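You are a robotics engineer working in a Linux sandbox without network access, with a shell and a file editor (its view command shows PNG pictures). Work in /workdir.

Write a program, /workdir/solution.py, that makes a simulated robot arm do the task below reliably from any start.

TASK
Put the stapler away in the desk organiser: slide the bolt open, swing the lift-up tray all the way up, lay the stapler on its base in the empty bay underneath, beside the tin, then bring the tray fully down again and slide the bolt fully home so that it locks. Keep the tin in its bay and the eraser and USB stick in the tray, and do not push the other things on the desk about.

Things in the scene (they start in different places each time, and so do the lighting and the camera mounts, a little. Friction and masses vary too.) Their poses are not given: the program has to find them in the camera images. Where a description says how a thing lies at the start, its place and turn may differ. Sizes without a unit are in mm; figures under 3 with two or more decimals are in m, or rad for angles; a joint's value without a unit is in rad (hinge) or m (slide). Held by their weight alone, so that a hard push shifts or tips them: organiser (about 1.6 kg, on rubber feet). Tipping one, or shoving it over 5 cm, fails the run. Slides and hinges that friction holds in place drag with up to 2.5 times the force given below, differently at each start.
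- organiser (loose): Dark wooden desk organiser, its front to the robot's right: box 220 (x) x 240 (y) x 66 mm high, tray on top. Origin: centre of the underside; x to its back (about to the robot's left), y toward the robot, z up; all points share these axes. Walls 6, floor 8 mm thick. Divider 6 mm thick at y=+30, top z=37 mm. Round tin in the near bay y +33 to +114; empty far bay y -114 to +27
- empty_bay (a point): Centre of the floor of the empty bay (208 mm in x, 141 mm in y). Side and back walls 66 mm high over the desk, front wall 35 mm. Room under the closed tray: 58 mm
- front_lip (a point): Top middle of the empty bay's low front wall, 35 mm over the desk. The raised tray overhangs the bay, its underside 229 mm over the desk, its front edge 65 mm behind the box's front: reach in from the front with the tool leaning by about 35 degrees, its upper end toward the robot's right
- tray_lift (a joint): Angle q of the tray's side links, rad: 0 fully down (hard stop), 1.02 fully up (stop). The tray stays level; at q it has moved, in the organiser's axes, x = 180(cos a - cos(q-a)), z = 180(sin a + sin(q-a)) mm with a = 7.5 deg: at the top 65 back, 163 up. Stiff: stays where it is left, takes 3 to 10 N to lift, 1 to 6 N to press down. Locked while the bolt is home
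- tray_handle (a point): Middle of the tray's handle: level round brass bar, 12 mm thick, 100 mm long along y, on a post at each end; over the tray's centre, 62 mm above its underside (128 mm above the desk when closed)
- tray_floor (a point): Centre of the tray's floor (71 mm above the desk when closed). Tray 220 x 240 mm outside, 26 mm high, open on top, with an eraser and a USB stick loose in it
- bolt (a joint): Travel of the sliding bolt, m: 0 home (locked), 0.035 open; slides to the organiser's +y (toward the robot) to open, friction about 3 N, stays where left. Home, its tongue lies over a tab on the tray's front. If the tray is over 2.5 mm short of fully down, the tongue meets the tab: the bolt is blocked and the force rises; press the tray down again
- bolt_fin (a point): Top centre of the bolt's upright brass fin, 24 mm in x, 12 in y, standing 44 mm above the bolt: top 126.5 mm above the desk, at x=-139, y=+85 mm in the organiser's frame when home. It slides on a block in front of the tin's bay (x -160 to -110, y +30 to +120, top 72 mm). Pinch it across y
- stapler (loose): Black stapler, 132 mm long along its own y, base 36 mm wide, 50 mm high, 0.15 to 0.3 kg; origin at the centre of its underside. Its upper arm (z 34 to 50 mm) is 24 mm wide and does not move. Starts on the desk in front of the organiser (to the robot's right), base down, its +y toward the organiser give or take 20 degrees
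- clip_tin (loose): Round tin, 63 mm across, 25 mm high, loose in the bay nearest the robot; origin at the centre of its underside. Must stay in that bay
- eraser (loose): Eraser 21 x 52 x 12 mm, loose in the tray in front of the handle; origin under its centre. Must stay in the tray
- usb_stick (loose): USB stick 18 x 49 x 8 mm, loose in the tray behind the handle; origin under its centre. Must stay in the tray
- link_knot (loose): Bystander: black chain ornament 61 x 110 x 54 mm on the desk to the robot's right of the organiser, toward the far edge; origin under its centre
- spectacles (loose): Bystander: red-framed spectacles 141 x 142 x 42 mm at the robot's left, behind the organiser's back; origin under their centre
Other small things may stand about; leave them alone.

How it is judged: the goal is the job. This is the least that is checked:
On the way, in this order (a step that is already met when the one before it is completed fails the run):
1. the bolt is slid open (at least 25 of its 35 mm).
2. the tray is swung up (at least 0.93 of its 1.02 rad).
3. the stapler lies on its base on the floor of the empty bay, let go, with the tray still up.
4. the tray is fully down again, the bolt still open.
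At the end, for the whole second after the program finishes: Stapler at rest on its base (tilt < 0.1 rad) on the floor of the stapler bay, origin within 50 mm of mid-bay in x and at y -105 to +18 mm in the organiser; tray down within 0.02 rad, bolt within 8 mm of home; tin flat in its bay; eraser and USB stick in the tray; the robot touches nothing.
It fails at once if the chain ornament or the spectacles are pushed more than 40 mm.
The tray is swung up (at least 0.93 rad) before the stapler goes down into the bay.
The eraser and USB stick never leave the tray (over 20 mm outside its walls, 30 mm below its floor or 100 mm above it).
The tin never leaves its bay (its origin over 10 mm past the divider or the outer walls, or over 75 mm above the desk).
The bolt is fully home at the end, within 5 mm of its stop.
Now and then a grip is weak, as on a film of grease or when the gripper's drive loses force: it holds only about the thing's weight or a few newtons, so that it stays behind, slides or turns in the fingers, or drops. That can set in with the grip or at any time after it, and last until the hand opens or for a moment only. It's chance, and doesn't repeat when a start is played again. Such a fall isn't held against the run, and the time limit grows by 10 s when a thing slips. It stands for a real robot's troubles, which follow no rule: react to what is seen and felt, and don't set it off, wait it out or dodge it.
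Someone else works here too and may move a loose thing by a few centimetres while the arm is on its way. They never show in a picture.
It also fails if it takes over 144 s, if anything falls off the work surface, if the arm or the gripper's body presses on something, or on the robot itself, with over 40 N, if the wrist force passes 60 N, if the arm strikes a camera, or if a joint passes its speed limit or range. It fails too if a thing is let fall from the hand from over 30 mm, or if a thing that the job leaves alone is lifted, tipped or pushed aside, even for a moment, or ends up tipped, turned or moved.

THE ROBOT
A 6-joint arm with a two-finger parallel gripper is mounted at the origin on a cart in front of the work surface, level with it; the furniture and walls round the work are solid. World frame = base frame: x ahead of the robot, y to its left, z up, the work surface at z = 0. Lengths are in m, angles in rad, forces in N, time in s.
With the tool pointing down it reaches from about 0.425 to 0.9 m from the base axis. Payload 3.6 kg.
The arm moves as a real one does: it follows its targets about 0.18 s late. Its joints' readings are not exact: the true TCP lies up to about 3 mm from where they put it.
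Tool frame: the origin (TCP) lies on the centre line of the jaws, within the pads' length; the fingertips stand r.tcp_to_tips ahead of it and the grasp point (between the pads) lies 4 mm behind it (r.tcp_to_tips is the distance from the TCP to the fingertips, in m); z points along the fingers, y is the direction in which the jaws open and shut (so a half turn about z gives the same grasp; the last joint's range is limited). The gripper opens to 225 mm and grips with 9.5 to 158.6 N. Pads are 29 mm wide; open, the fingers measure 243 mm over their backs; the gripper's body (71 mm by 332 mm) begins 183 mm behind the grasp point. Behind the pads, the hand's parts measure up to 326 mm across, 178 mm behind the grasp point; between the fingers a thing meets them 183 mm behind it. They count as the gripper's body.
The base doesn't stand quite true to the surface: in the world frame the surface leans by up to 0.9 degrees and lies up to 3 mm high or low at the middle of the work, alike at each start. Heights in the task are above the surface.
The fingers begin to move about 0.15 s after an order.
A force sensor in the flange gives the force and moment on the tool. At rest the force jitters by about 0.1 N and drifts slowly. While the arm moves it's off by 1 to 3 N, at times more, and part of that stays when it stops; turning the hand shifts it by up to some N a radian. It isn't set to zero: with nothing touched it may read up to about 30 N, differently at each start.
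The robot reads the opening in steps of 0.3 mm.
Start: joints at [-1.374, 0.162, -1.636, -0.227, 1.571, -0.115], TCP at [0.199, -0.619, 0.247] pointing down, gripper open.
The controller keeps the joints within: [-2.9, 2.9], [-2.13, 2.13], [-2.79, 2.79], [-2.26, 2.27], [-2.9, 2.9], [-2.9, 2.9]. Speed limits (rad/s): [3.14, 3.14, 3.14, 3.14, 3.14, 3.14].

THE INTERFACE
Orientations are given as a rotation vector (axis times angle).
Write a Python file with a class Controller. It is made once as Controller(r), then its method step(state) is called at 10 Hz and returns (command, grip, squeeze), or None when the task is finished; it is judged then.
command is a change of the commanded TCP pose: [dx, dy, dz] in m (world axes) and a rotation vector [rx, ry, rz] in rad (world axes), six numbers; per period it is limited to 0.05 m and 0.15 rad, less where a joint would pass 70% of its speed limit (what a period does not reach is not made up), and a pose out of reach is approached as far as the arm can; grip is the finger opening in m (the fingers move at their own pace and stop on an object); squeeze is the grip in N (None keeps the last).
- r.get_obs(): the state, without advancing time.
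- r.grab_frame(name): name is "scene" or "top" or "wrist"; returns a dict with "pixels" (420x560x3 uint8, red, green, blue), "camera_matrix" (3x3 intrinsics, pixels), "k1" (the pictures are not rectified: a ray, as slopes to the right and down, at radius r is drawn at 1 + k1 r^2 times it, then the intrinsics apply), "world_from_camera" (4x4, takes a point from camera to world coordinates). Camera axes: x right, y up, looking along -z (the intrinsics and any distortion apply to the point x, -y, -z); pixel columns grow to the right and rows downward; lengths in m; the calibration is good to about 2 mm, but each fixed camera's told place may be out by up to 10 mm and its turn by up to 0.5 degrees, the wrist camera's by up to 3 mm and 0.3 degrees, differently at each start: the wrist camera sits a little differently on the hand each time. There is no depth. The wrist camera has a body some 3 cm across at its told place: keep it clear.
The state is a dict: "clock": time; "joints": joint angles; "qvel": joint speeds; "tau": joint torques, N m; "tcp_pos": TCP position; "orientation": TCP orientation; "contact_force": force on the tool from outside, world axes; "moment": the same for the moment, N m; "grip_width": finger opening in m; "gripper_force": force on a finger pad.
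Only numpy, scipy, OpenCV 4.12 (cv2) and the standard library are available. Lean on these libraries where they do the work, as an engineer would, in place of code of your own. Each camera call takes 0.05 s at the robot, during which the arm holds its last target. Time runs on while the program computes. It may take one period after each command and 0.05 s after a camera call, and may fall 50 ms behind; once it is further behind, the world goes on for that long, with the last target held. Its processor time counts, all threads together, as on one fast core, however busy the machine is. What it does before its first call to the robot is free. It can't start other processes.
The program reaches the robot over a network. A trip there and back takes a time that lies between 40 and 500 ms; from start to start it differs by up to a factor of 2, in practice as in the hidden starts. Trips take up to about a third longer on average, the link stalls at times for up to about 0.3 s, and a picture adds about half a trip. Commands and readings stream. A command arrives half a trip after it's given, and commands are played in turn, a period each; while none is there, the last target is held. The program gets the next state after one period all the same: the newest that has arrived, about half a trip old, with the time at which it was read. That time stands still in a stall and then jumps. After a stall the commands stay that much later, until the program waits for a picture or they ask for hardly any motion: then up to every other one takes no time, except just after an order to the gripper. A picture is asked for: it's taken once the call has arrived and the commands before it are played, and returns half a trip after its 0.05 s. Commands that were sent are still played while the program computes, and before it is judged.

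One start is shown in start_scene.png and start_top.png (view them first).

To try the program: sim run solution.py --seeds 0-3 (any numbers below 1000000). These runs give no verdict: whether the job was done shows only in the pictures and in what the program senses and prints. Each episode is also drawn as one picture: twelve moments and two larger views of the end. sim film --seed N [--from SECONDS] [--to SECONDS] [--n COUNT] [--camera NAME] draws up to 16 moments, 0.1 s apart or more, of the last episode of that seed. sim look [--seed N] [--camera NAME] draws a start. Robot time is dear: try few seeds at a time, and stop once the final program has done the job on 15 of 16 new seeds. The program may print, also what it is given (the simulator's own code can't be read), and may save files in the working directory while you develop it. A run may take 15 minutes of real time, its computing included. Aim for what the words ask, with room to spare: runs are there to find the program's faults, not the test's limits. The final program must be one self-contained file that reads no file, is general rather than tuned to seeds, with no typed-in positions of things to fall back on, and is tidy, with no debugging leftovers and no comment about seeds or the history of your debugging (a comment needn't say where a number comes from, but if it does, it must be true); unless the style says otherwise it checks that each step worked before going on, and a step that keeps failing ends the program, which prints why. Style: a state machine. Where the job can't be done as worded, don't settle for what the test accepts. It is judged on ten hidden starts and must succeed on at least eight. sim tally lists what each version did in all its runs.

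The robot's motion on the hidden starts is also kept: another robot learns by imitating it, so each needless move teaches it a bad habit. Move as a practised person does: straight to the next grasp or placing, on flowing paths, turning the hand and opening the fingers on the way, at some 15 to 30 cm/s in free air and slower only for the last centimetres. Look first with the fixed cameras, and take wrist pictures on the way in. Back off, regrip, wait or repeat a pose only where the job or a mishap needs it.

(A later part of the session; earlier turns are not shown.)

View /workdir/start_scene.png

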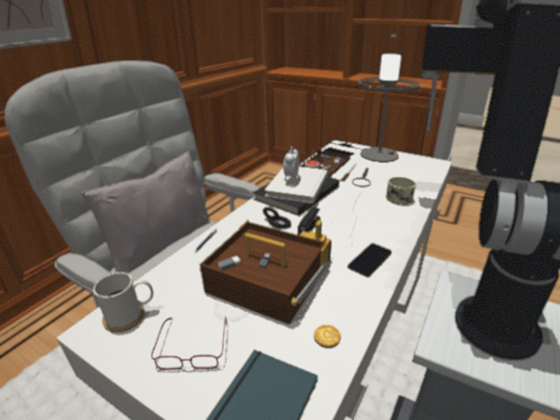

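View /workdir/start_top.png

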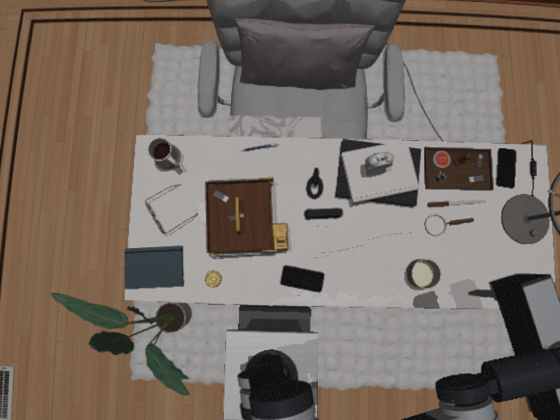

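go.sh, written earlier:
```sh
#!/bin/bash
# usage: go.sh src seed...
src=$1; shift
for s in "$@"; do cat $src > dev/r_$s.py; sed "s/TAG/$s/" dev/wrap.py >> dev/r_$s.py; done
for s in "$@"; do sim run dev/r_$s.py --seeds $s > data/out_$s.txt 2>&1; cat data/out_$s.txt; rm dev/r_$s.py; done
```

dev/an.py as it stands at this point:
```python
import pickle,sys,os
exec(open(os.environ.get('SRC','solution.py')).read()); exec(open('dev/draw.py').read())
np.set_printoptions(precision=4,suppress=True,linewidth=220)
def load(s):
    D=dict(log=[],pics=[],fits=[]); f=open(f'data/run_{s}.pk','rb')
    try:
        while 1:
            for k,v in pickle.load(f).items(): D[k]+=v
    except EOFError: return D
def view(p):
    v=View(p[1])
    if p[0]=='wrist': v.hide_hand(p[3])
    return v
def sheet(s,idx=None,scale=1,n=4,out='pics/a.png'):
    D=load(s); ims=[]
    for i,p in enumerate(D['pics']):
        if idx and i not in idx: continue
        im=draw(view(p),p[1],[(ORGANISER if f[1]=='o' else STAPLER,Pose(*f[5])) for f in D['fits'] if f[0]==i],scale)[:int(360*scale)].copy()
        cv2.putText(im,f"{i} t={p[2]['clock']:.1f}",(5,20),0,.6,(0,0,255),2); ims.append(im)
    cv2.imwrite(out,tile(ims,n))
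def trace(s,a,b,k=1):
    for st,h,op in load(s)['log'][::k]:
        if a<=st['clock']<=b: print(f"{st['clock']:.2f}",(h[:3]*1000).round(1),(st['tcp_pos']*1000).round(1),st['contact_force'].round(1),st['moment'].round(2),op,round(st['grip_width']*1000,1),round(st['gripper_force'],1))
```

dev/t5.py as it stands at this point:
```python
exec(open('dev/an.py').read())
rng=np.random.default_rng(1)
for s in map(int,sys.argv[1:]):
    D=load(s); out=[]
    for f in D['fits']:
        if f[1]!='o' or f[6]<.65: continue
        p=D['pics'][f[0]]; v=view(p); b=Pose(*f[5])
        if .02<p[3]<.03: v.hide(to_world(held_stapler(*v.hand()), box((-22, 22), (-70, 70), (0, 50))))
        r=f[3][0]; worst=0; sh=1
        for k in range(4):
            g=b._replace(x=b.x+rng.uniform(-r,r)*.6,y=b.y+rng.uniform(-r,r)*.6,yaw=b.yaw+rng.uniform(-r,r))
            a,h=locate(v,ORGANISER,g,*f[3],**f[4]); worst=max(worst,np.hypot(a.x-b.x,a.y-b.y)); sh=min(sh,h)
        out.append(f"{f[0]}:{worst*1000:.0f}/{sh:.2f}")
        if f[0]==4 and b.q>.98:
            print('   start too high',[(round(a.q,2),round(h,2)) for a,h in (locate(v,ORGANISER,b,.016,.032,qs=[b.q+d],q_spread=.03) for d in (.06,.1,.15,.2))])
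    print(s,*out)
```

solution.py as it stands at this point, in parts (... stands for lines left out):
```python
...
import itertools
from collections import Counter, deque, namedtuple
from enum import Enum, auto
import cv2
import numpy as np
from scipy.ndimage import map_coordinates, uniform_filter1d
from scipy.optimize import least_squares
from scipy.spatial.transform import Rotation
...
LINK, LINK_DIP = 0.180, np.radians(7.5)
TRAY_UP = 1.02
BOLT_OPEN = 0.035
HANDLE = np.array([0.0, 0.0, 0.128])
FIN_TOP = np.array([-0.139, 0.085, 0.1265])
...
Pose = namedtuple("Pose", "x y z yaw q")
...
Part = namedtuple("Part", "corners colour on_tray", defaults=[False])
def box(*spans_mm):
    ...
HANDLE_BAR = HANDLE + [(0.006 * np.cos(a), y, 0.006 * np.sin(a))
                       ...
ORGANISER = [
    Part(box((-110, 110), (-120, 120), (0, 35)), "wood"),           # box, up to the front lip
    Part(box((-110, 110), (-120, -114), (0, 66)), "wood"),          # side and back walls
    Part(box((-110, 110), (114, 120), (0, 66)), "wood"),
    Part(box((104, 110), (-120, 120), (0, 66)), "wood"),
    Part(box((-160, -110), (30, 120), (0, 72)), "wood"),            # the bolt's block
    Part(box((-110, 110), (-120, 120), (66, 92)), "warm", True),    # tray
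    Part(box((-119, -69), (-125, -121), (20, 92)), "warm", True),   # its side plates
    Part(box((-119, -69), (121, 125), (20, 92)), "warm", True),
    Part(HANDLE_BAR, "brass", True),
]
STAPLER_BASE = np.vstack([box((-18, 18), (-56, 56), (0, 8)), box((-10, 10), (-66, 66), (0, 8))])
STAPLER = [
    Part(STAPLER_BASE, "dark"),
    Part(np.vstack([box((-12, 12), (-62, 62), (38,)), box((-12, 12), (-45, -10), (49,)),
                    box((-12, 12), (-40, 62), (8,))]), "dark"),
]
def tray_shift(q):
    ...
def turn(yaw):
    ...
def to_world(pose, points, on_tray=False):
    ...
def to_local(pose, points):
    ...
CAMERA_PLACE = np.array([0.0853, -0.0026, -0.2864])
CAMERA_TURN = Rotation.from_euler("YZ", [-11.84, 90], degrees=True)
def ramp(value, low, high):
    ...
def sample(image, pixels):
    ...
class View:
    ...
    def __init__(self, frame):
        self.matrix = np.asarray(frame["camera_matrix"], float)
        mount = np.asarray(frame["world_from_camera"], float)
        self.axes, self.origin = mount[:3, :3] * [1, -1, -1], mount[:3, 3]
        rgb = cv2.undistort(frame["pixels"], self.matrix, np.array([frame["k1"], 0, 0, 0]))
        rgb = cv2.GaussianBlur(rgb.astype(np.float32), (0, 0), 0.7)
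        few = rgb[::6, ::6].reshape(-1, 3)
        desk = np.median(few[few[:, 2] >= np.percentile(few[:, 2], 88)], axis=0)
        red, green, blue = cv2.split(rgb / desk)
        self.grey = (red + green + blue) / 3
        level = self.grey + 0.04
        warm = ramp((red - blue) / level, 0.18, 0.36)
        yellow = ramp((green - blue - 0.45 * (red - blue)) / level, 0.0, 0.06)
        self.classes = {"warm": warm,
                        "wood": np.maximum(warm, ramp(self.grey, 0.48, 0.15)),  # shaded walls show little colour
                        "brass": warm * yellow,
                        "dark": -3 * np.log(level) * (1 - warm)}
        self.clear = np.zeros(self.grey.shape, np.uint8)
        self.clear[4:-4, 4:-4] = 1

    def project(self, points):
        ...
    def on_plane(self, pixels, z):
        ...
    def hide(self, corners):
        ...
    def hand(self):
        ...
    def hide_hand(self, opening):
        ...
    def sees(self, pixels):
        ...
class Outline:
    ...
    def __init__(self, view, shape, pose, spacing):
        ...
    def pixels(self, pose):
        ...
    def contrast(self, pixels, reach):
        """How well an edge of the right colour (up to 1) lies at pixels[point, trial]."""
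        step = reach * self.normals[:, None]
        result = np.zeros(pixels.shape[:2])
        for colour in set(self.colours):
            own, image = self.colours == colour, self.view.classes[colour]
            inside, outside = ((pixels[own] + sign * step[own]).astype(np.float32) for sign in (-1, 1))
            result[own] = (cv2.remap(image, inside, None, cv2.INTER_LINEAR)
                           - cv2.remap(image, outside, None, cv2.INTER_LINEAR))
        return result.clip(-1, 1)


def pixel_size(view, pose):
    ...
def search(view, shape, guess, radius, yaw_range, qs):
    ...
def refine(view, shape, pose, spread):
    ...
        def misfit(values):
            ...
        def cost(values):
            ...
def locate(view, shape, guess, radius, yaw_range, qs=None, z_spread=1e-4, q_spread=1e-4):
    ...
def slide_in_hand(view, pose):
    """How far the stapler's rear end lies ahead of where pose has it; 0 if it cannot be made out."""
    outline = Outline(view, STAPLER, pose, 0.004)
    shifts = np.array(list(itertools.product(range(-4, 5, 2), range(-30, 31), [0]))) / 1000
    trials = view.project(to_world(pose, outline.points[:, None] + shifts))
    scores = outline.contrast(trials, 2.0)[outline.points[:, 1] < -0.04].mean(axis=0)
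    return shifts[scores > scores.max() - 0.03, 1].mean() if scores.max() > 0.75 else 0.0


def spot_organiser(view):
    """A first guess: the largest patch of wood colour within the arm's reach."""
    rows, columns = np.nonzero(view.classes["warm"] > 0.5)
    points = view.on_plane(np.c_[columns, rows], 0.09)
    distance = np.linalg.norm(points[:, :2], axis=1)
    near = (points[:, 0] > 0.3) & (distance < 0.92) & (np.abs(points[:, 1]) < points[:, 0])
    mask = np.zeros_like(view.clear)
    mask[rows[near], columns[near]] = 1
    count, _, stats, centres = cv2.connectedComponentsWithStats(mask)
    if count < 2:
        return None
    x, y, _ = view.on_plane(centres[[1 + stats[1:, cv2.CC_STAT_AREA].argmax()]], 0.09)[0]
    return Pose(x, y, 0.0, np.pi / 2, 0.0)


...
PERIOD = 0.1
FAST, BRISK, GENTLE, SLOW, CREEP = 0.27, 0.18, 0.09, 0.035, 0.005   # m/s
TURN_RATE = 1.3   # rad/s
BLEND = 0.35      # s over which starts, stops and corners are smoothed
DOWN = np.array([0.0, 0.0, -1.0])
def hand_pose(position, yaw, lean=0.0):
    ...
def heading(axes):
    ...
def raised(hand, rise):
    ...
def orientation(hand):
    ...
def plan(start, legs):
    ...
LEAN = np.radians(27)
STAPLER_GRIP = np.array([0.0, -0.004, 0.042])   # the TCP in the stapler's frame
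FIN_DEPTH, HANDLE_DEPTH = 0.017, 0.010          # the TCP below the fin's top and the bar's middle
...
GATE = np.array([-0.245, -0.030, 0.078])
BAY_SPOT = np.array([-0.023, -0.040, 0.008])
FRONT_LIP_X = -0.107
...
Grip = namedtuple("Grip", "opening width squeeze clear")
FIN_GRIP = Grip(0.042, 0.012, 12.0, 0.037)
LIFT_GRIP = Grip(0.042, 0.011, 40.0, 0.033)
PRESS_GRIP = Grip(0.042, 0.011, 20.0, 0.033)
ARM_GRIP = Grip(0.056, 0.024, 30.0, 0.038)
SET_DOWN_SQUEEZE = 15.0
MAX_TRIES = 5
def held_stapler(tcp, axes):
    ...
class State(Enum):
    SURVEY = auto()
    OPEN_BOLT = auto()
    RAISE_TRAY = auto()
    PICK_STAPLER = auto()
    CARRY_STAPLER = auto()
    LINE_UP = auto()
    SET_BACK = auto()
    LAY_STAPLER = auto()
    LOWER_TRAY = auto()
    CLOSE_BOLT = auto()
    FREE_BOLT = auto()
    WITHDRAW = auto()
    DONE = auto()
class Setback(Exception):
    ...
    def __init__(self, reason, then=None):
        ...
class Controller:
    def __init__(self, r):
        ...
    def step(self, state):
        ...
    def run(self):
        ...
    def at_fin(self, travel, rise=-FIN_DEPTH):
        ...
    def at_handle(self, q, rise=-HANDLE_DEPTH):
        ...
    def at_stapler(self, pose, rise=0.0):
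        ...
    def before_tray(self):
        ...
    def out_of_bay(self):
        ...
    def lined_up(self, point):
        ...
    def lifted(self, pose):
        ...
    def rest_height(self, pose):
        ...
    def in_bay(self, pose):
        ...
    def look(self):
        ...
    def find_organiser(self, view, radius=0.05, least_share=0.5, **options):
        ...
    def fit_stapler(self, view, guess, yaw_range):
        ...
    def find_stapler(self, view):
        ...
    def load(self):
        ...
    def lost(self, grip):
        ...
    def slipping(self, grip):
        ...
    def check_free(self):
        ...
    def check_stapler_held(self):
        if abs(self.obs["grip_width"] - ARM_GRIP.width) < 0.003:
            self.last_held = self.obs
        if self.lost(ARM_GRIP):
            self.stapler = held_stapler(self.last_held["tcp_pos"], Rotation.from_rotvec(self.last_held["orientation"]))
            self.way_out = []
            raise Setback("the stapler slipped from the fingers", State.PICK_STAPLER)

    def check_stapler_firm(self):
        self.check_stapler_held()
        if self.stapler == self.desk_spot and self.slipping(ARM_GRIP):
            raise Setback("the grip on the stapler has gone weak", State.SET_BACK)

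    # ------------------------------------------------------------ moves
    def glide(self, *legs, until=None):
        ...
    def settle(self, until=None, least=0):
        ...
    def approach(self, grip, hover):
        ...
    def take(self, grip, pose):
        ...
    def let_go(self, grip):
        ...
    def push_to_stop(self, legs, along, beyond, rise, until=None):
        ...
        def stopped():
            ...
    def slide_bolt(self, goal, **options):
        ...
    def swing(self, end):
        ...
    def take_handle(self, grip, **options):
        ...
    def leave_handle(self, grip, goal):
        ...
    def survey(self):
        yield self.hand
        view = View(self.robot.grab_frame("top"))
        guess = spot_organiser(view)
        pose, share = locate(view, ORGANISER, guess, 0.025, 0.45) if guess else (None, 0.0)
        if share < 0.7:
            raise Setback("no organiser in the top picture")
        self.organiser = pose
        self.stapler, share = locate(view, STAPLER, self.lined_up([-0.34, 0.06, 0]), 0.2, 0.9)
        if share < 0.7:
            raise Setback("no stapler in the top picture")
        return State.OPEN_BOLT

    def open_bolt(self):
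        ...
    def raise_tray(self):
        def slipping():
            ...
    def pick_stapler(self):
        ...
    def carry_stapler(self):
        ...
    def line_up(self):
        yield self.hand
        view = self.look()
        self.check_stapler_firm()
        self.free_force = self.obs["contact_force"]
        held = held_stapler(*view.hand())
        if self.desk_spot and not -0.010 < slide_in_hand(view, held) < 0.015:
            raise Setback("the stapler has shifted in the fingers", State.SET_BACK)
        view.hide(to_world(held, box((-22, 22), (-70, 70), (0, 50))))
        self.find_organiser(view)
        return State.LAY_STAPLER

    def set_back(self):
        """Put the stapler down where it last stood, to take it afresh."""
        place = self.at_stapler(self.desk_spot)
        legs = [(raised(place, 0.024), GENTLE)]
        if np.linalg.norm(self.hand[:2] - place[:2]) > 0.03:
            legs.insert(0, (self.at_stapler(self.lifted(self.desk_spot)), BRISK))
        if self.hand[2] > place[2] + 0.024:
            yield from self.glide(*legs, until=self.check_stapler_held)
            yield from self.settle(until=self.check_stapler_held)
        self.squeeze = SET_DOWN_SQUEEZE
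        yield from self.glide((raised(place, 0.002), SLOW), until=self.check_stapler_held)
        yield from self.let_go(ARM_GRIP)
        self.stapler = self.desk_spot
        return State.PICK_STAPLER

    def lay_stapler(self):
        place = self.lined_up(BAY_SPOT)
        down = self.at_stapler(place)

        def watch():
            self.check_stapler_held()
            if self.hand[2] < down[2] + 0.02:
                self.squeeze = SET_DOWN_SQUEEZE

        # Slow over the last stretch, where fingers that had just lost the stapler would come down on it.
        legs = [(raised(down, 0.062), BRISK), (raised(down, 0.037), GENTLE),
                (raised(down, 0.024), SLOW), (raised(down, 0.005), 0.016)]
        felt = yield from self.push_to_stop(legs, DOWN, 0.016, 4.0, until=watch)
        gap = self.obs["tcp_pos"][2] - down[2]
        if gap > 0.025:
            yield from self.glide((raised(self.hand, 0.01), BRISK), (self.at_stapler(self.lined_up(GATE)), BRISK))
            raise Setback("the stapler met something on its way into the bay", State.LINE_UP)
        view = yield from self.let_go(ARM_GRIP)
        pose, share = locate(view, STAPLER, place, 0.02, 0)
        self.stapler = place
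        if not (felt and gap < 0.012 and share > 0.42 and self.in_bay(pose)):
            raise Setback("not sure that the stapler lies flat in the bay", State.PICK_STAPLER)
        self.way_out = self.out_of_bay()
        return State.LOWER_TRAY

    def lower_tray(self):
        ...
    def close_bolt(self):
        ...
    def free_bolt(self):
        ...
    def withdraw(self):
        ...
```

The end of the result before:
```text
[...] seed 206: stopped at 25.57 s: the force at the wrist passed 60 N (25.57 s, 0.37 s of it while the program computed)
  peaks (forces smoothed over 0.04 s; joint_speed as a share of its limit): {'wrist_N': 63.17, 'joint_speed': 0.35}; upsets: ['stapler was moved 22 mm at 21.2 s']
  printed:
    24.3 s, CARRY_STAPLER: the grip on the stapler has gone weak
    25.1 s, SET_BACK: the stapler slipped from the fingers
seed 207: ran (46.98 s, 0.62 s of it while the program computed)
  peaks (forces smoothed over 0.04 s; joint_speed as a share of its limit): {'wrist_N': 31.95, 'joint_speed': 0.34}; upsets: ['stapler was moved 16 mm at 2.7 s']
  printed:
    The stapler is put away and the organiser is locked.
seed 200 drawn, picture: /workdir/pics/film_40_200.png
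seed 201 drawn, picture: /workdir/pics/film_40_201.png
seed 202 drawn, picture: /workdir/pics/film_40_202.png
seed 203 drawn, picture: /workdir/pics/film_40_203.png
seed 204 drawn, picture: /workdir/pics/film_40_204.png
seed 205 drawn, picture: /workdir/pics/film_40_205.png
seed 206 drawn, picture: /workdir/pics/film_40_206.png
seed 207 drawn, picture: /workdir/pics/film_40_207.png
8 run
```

```bash
cd /workdir; sim film --seed 206 --from 23.8 --to 25.6 --n 12 --camera wrist; sim film --seed 202 --from 22 --to 29.5 --n 12 --camera wrist; sim tally | tail -2
```

```text
picture: /workdir/pics/part_2_206.png
picture: /workdir/pics/part_3_202.png
version 20, dev/r_103.py: 1 runs, on seeds 103; peak wrist force 24 N, highest fall 0 mm, largest shift of a thing to be left alone 0 mm
version 21, solution.py as it stands: 8 runs, on seeds 200-207; peak wrist force 63 N, highest fall 1 mm, largest shift of a thing to be left alone 0 mm
```

View /workdir/pics/part_2_206.png

View /workdir/pics/part_3_202.png

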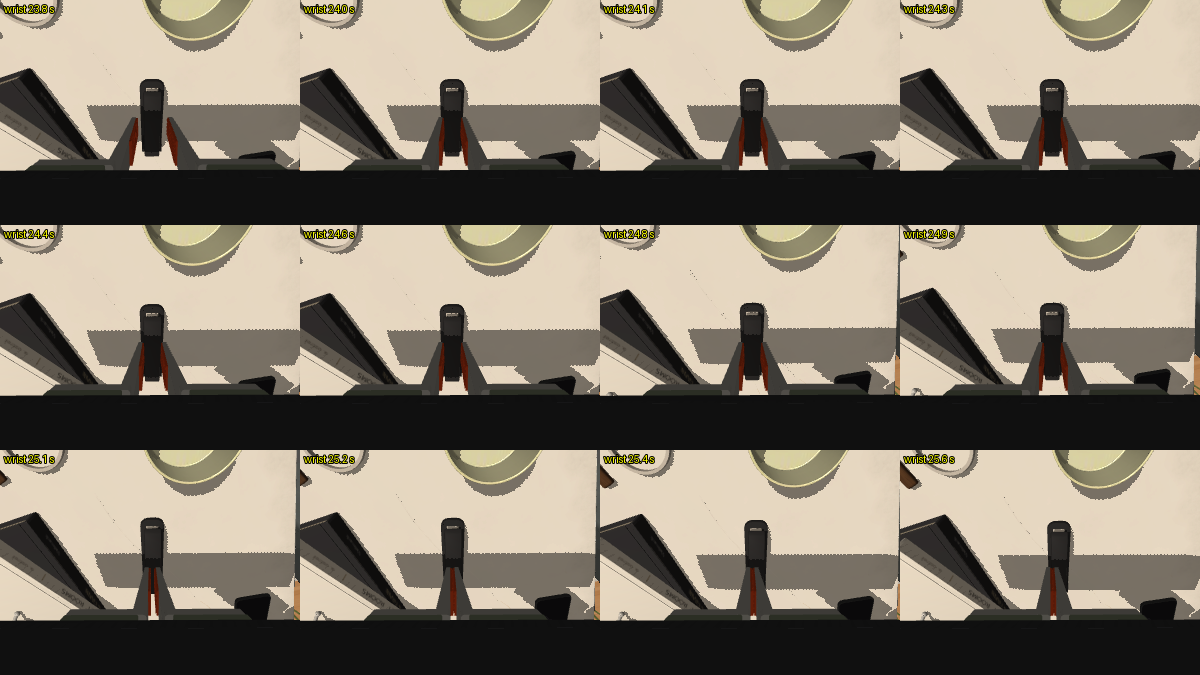

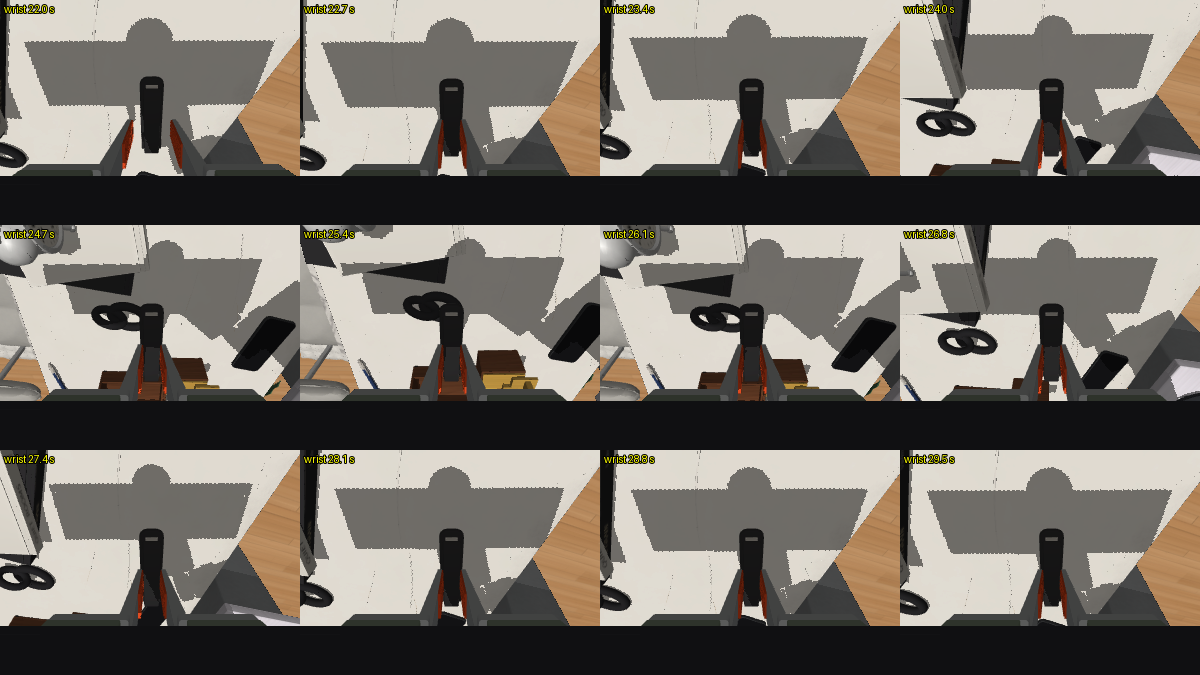

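```bash
cd /workdir; python3 - <<'E'
s=open('dev/p2.py').read()
old=s[s.index('        place = self.at_stapler(self.desk_spot)\n'):s.index('        yield from self.let_go(ARM_GRIP)\n        self.stapler = self.desk_spot')]
new='''        place = self.at_stapler(self.desk_spot)
        height = self.hand[2] - place[2]
        legs = [(raised(place, 0.002), SLOW)]
        if height > 0.012:
            # From this height the stapler can leave the fingers, and they would come down on it shut:
            # see first that it is still there, and pass the height of its top slowly.
            yield from self.settle(until=self.check_stapler_held, least=8)
            legs[:0] = [(raised(place, min(height, 0.029)), GENTLE), (raised(place, min(height, 0.016)), 0.01)]
        if np.linalg.norm(self.hand[:2] - place[:2]) > 0.03:
            legs.insert(0, (self.at_stapler(self.lifted(self.desk_spot)), BRISK))
        yield from self.glide(*legs, until=lambda: self.watch_set_down(place))
'''
s=s.replace(old,new)
s=s.replace('''
        def watch():
            self.check_stapler_held()
            if self.hand[2] < down[2] + 0.02:
                self.squeeze = SET_DOWN_SQUEEZE

''','').replace("until=watch)","until=lambda: self.watch_set_down(down))")
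s=s.replace('''    def check_stapler_firm(self):''','''    def watch_set_down(self, down):
        """Check the stapler while it is lowered to the hand pose down, and ease the grip near it."""
        self.check_stapler_held()
        if self.hand[2] < down[2] + 0.02:
            self.squeeze = SET_DOWN_SQUEEZE

    def check_stapler_firm(self):''')
open('dev/p2.py','w').write(s)
s=open('dev/p1.py').read()
s=s.replace('''.mean() if scores.max() > 0.75 else 0.0''','''.mean() if scores.max() > 0.93 else 0.0''')
s=s.replace('''where pose has it; 0 if it cannot be made out.''','''where pose has it; 0 unless it stands out all round.''')
open('dev/p1.py','w').write(s)
E
cat dev/p1.py dev/p2.py > solution.py; grep -n -A42 "def set_back" solution.py
sed 's/^    return shifts\[scores/    print("score", round(scores.max(),2), shifts[scores.argmax()])\n&/; s/^        return State.LAY_STAPLER/        return State.DONE/' solution.py > dev/short.py
SRC=dev/short.py python3 - <<'E'
exec(open('dev/an.py').read())
for s in range(2,10):
    for p in load(s)['pics']:
        v=view(p)
        if p[0]=='wrist' and .02<p[3]<.03 and v.hand()[0][2]>.09: print(s,end=' '); slide_in_hand(v,held_stapler(*v.hand()))
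E
dev/go.sh dev/short.py 202 206
```

```text
743:    def set_back(self):
744-        """Put the stapler down where it last stood, to take it afresh."""
745-        place = self.at_stapler(self.desk_spot)
746-        height = self.hand[2] - place[2]
747-        legs = [(raised(place, 0.002), SLOW)]
748-        if height > 0.012:
749-            # From this height the stapler can leave the fingers, and they would come down on it shut:
750-            # see first that it is still there, and pass the height of its top slowly.
751-            yield from self.settle(until=self.check_stapler_held, least=8)
752-            legs[:0] = [(raised(place, min(height, 0.029)), GENTLE), (raised(place, min(height, 0.016)), 0.01)]
753-        if np.linalg.norm(self.hand[:2] - place[:2]) > 0.03:
754-            legs.insert(0, (self.at_stapler(self.lifted(self.desk_spot)), BRISK))
755-        yield from self.glide(*legs, until=lambda: self.watch_set_down(place))
756-        yield from self.let_go(ARM_GRIP)
757-        self.stapler = self.desk_spot
758-        return State.PICK_STAPLER
759-
760-    def lay_stapler(self):
761-        place = self.lined_up(BAY_SPOT)
762-        down = self.at_stapler(place)
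763-        # Slow over the last stretch, where fingers that had just lost the stapler would come down on it.
764-        legs = [(raised(down, 0.062), BRISK), (raised(down, 0.037), GENTLE),
765-                (raised(down, 0.024), SLOW), (raised(down, 0.005), 0.016)]
766-        felt = yield from self.push_to_stop(legs, DOWN, 0.016, 4.0, until=lambda: self.watch_set_down(down))
767-        gap = self.obs["tcp_pos"][2] - down[2]
768-        if gap > 0.025:
769-            yield from self.glide((raised(self.hand, 0.01), BRISK), (self.at_stapler(self.lined_up(GATE)), BRISK))
770-            raise Setback("the stapler met something on its way into the bay", State.LINE_UP)
771-        view = yield from self.let_go(ARM_GRIP)
772-        pose, share = locate(view, STAPLER, place, 0.02, 0)
773-        self.stapler = place
774-        if not (felt and gap < 0.012 and share > 0.42 and self.in_bay(pose)):
775-            raise Setback("not sure that the stapler lies flat in the bay", State.PICK_STAPLER)
776-        self.way_out = self.out_of_bay()
777-        return State.LOWER_TRAY
778-
779-    def lower_tray(self):
780-        yield from self.take_handle(PRESS_GRIP, q_spread=0.1)
781-        legs = self.swing(min(self.organiser.q, 0.06)) + [(self.at_handle(0.005), SLOW)]
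782-        felt = yield from self.push_to_stop(legs, DOWN, 0.008, 6.0, until=lambda: self.slipping(PRESS_GRIP))
783-        yield from self.leave_handle(PRESS_GRIP, 0.0)
784-        if self.organiser.q > 0.015 or not felt:
785-            raise Setback(f"the tray is not surely on its stop, at {self.organiser.q:.2f} rad")
2 score 1.0 [-0.002  0.003  0.   ]
3 score 0.72 [0.002 0.002 0.   ]
4 score 1.0 [-0.002  0.     0.   ]
4 score 0.93 [0.    0.004 0.   ]
5 score 0.93 [0.    0.001 0.   ]
6 score 1.0 [-0.002  0.001  0.   ]
7 score 1.0 [0. 0. 0.]
7 score 1.0 [ 0.   -0.01  0.  ]
8 score 1.0 [0.    0.001 0.   ]
9 score 0.87 [-0.002  0.002  0.   ]
seed 202: ran (26.94 s, 0.59 s of it while the program computed)
  peaks (forces smoothed over 0.04 s; joint_speed as a share of its limit): {'wrist_N': 20.46, 'joint_speed': 0.34}
  printed:
       fit 0 0.5 org [572.2, 107.8, 0.0, 1645.7, 0.0] 1.0
       fit 0 0.5 stp [395.0, -348.5, 0.0, 329.7, 0.0] 1.0
       fit 1 4.0 org [563.9, 113.5, -6.3, 1648.1, -0.0] 0.94
       fit 2 8.7 org [562.7, 113.7, -6.3, 1643.3, 0.0] 0.71
       fit 3 11.2 org [562.8, 108.9, -7.0, 1641.7, 0.0] 0.86
       fit 4 17.5 org [562.5, 106.6, -7.0, 1637.0, 1042.0] 0.69
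       fit 5 21.0 stp [386.0, -340.5, -7.0, 333.8, 0.0] 0.88
    score 0.79 [0. 0. 0.]
       fit 6 25.4 org [560.4, 120.5, -6.9, 1642.3, 1020.0] 0.92
    The stapler is put away and the organiser is locked.
seed 202 drawn, picture: /workdir/pics/film_41_202.png
1 run
seed 206: ran (33.62 s, 0.77 s of it while the program computed)
  peaks (forces smoothed over 0.04 s; joint_speed as a share of its limit): {'wrist_N': 19.65, 'joint_speed': 0.35}; upsets: ['stapler was moved 22 mm at 26.6 s']
  printed:
       fit 0 0.6 org [599.7, 122.7, -0.0, 1506.9, -0.0] 0.83
       fit 0 0.6 stp [476.9, -373.0, -0.0, -425.2, 0.0] 1.0
       fit 1 4.5 org [600.8, 128.0, -6.5, 1503.8, -0.0] 0.8
       fit 2 10.2 org [597.2, 127.3, -6.5, 1499.7, 0.0] 0.47
    10.2 s, OPEN_BOLT: the organiser cannot be made out in the wrist picture
       fit 3 11.7 org [597.4, 127.4, -5.6, 1496.8, 0.0] 0.57
       fit 4 15.4 org [595.7, 127.1, -5.6, 1494.1, 0.0] 0.52
       fit 5 18.2 org [600.2, 124.3, -6.6, 1496.2, 0.0] 0.77
       fit 6 23.6 org [600.1, 123.4, -6.5, 1493.4, 1023.0] 0.75
       fit 7 27.4 stp [469.5, -351.7, -6.5, -400.8, 0.0] 0.9
    score 0.8 [0.    0.022 0.   ]
       fit 8 32.0 org [594.6, 130.7, -6.5, 1505.3, 1020.0] 0.9
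    The stapler is put away and the organiser is locked.
seed 206 drawn, picture: /workdir/pics/film_42_206.png
1 run
```

```bash
cd /workdir; python3 - <<'E'
exec(open('dev/an.py').read())
D=load(206); ims=[]
for i in (0,1,2,8):
    p=D['pics'][i]; v=view(p)
    ims+=[draw(v,p[1],[(ORGANISER if f[1]=='o' else STAPLER,Pose(*f[5])) for f in D['fits'] if f[0]==i],1)[:340]]
    ims+=[cv2.cvtColor((v.classes[c][:340]*255).astype(np.uint8),cv2.COLOR_GRAY2BGR) for c in ('warm','wood')]
cv2.imwrite('pics/a.png',tile(ims,3))
for s in (206,2,7,9,1):
    for i in (0,2):
        p=load(s)['pics'][i]; rgb=p[1]['pixels'].astype(float); few=rgb[::6,::6].reshape(-1,3); print(s,i,np.median(few[few[:,2]>=np.percentile(few[:,2],88)],0))
p=D['pics'][2][1]['pixels']; print([p[y,x].tolist() for y,x in ((170,230),(180,120),(230,60),(200,220),(20,300))])
E
```

View /workdir/pics/a.png

```text
206 0 [184. 176. 165.]
206 2 [200. 191. 180.]
2 0 [188. 185. 176.]
2 2 [212. 206. 198.]
7 0 [158. 157. 158.]
7 2 [225. 225. 226.]
9 0 [179. 178. 179.]
9 2 [216. 218. 219.]
1 0 [180. 171. 156.]
1 2 [233. 225. 215.]
[[200, 188, 177], [204, 194, 184], [202, 192, 181], [85, 70, 57], [197, 188, 177]]
```

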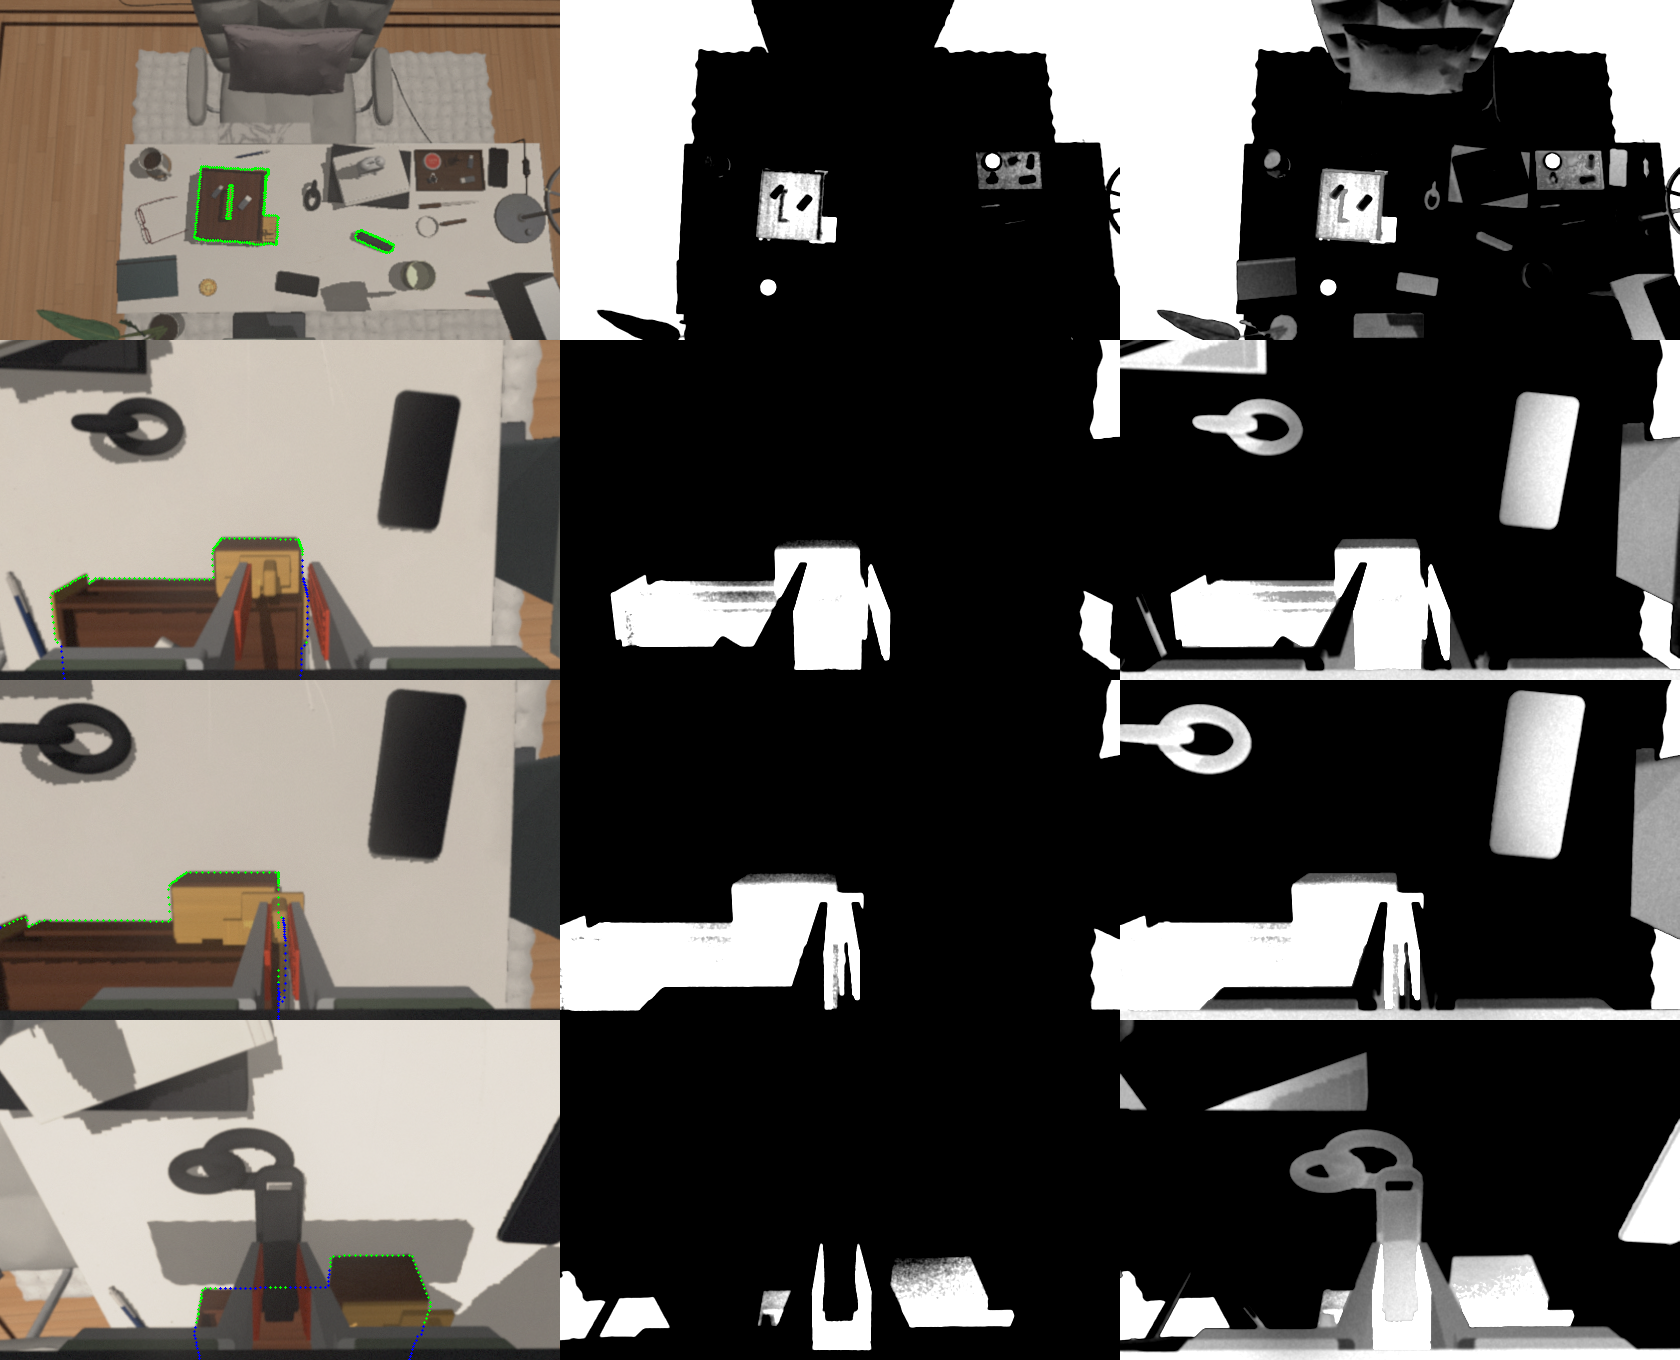

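```bash
cd /workdir; python3 - <<'E'
s=open('dev/p1.py').read()
old=s[s.index("        warm = ramp("):s.index("        self.clear = np.zeros")]
new='''        self.warm = ramp((red - blue) / level, 0.16, 0.31)
        yellow = ramp((green - blue - 0.45 * (red - blue)) / level, 0.0, 0.06)
        # The maps in which each class's edges show. Shaded or glossy walls have little colour.
        self.classes = {"warm": [self.warm],
                        "wood": [self.warm, ramp(self.grey, 0.56, 0.26)],
                        "brass": [self.warm * yellow],
                        "dark": [-3 * np.log(level) * (1 - self.warm)]}
'''
s=s.replace(old,new)
old=s[s.index("            own, image = self.colours"):s.index("        return result.clip")]
new='''            own = self.colours == colour
            inside, outside = ((pixels[own] + sign * step[own]).astype(np.float32) for sign in (-1, 1))
            result[own] = np.max([cv2.remap(image, inside, None, cv2.INTER_LINEAR)
                                  - cv2.remap(image, outside, None, cv2.INTER_LINEAR)
                                  for image in self.view.classes[colour]], axis=0)
'''
s=s.replace(old,new).replace('view.classes["warm"] > 0.5','view.warm > 0.5')
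open('dev/p1.py','w').write(s)
s=open('dev/p2.py').read()
s=s.replace('''        if share < 0.7:
            raise Setback("no organiser''','''        if share < 0.6:
            raise Setback("no organiser''')
open('dev/p2.py','w').write(s)
E
cat dev/p1.py dev/p2.py > solution.py
sed -i 's/f\[6\]<.65: continue/f[6]<(.4 if s==206 else .65): continue/; s/if f\[0\]==4 and b.q>.98:/if f[0]==4 and b.q>.98 and s in (2,7,103):/' dev/t5.py
for g in "2 3 4" "5 6 7" "8 9" "103 202 206"; do OPENBLAS_NUM_THREADS=1 python3 dev/t5.py $g | sed 's/np.float64//g' & done; wait
python3 - <<'E'
exec(open('/workdir/dev/an.py').read())
for s in (2,3,4,5,6,7,8,9,202,206):
    D=load(s)
    for f in D['fits']:
        if f[1]=='s':
            a,h=locate(view(D['pics'][f[0]]),STAPLER,Pose(*f[2]),*f[3]); print(f"{s}/{f[0]}: {h:.2f} {1000*np.hypot(a.x-f[5][0],a.y-f[5][1]):.0f}",end=' | ')
E
```

```text
   start too high [((1.02), (0.78)), ((1.02), (0.78)), ((1.17), (0.47)), ((1.14), (0.43))]
103 0:0/0.99 1:1/0.92 2:0/0.75 3:0/0.79 4:8/0.56
202 0:0/1.00 1:1/0.90 2:0/0.73 3:0/0.86 4:0/0.69 6:0/0.92
206 0:0/0.89 1:1/0.92 2:0/0.76 3:1/0.75 4:0/0.76 5:0/0.76 6:0/0.76 8:0/0.90
8 0:0/1.00 1:0/0.86 2:0/0.71 3:2/0.82 4:1/0.73 6:0/0.92 8:0/0.84 9:1/0.74 10:0/0.77 11:0/0.85
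9 0:0/0.99 1:0/0.95 2:0/0.75 3:0/0.84 4:0/0.75 7:0/0.86 9:0/0.86 10:0/0.87 11:0/0.80 12:0/0.92 13:0/0.96 14:0/0.97
5 0:0/0.99 1:0/0.84 2:0/0.75 3:0/0.78 4:0/0.74 6:0/0.91 8:0/0.86 9:0/0.81 10:0/0.72 11:0/0.87
6 0:0/0.99 1:0/0.93 2:0/0.74 3:0/0.77 4:0/0.74 6:0/0.93 8:0/0.83 9:0/0.78 10:0/0.71 11:0/0.85
   start too high [((1.04), (0.43)), ((1.03), (0.74)), ((1.15), (0.48)), ((1.24), (0.33))]
7 0:0/0.99 1:1/0.82 2:0/0.76 3:0/0.80 4:0/0.76 6:0/0.90 8:0/0.88 10:0/0.89 11:0/0.80 12:0/0.76 13:0/0.83
   start too high [((1.06), (0.7)), ((1.06), (0.7)), ((1.16), (0.48)), ((1.23), (0.35))]
2 0:1/0.99 1:1/0.91 2:1/0.79 3:0/0.76 4:4/0.71 6:3/0.85 8:1/0.78 9:0/0.81 10:1/0.73 11:1/0.88
3 0:0/1.00 1:2/0.99 2:1/0.72 3:0/0.80 4:5/0.64 6:4/0.92 8:1/0.81 9:0/0.77 10:1/0.74 11:1/0.83
4 0:0/0.99 1:1/0.84 2:0/0.74 3:0/0.83 4:0/0.68 6:0/0.91 8:0/0.87 10:0/0.85 11:0/0.75 12:0/0.76 13:0/0.84 14:0/0.75 15:0/0.87
2/0: 1.00 0 | 2/5: 0.88 0 | 2/6: 0.60 0 | 2/7: 0.55 1 | 3/0: 1.00 0 | 3/5: 0.86 0 | 3/6: 0.49 0 | 3/7: 0.65 1 | 4/0: 1.00 0 | 4/5: 0.88 0 | 4/7: 0.81 0 | 4/9: 0.55 0 | 5/0: 1.00 0 | 5/5: 0.91 0 | 5/6: 0.66 0 | 5/7: 0.58 0 | 6/0: 1.00 0 | 6/5: 0.92 0 | 6/6: 0.69 2 | 6/7: 0.58 0 | 7/0: 1.00 0 | 7/5: 0.93 0 | 7/7: 0.77 0 | 7/7: 0.75 0 | 7/9: 0.51 0 | 8/0: 1.00 0 | 8/5: 0.90 0 | 8/6: 0.66 0 | 8/7: 0.60 0 | 9/0: 1.00 0 | 9/5: 0.92 0 | 9/6: 0.81 0 | 9/8: 0.96 0 | 202/0: 1.00 0 | 202/5: 0.88 0 | 206/0: 1.00 0 | 206/7: 0.90 0 |
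```

```bash
cd /workdir; sed 's/^        return State.LAY_STAPLER/        return State.DONE/' solution.py > dev/short.py; INJ="('carry_stapler','z>.042'),('carry_stapler','z>.06')" dev/go.sh dev/short.py 206 | grep -v "fit [0-4] "
```

```text
seed 206: ran (32.9 s, 0.6 s of it while the program computed)
  peaks (forces smoothed over 0.04 s; joint_speed as a share of its limit): {'wrist_N': 18.69, 'joint_speed': 0.35}; upsets: ['stapler was moved 22 mm at 21.3 s']
  printed:
       fit 5 22.1 stp [469.6, -351.6, -6.2, -404.2, 0.0] 0.89
    INJECT ('carry_stapler', 'z>.042') 24.0
    INJECT ('carry_stapler', 'z>.06') 24.2
    24.7 s, CARRY_STAPLER: the grip on the stapler has gone weak
    25.2 s, SET_BACK: the stapler slipped from the fingers
       fit 6 26.5 stp [467.3, -348.5, -6.2, -405.3, 0.0] 0.95
       fit 7 31.2 org [595.2, 130.3, -6.2, 1514.6, 1018.7] 0.89
    The stapler is put away and the organiser is locked.
seed 206 drawn, picture: /workdir/pics/film_43_206.png
1 run
```

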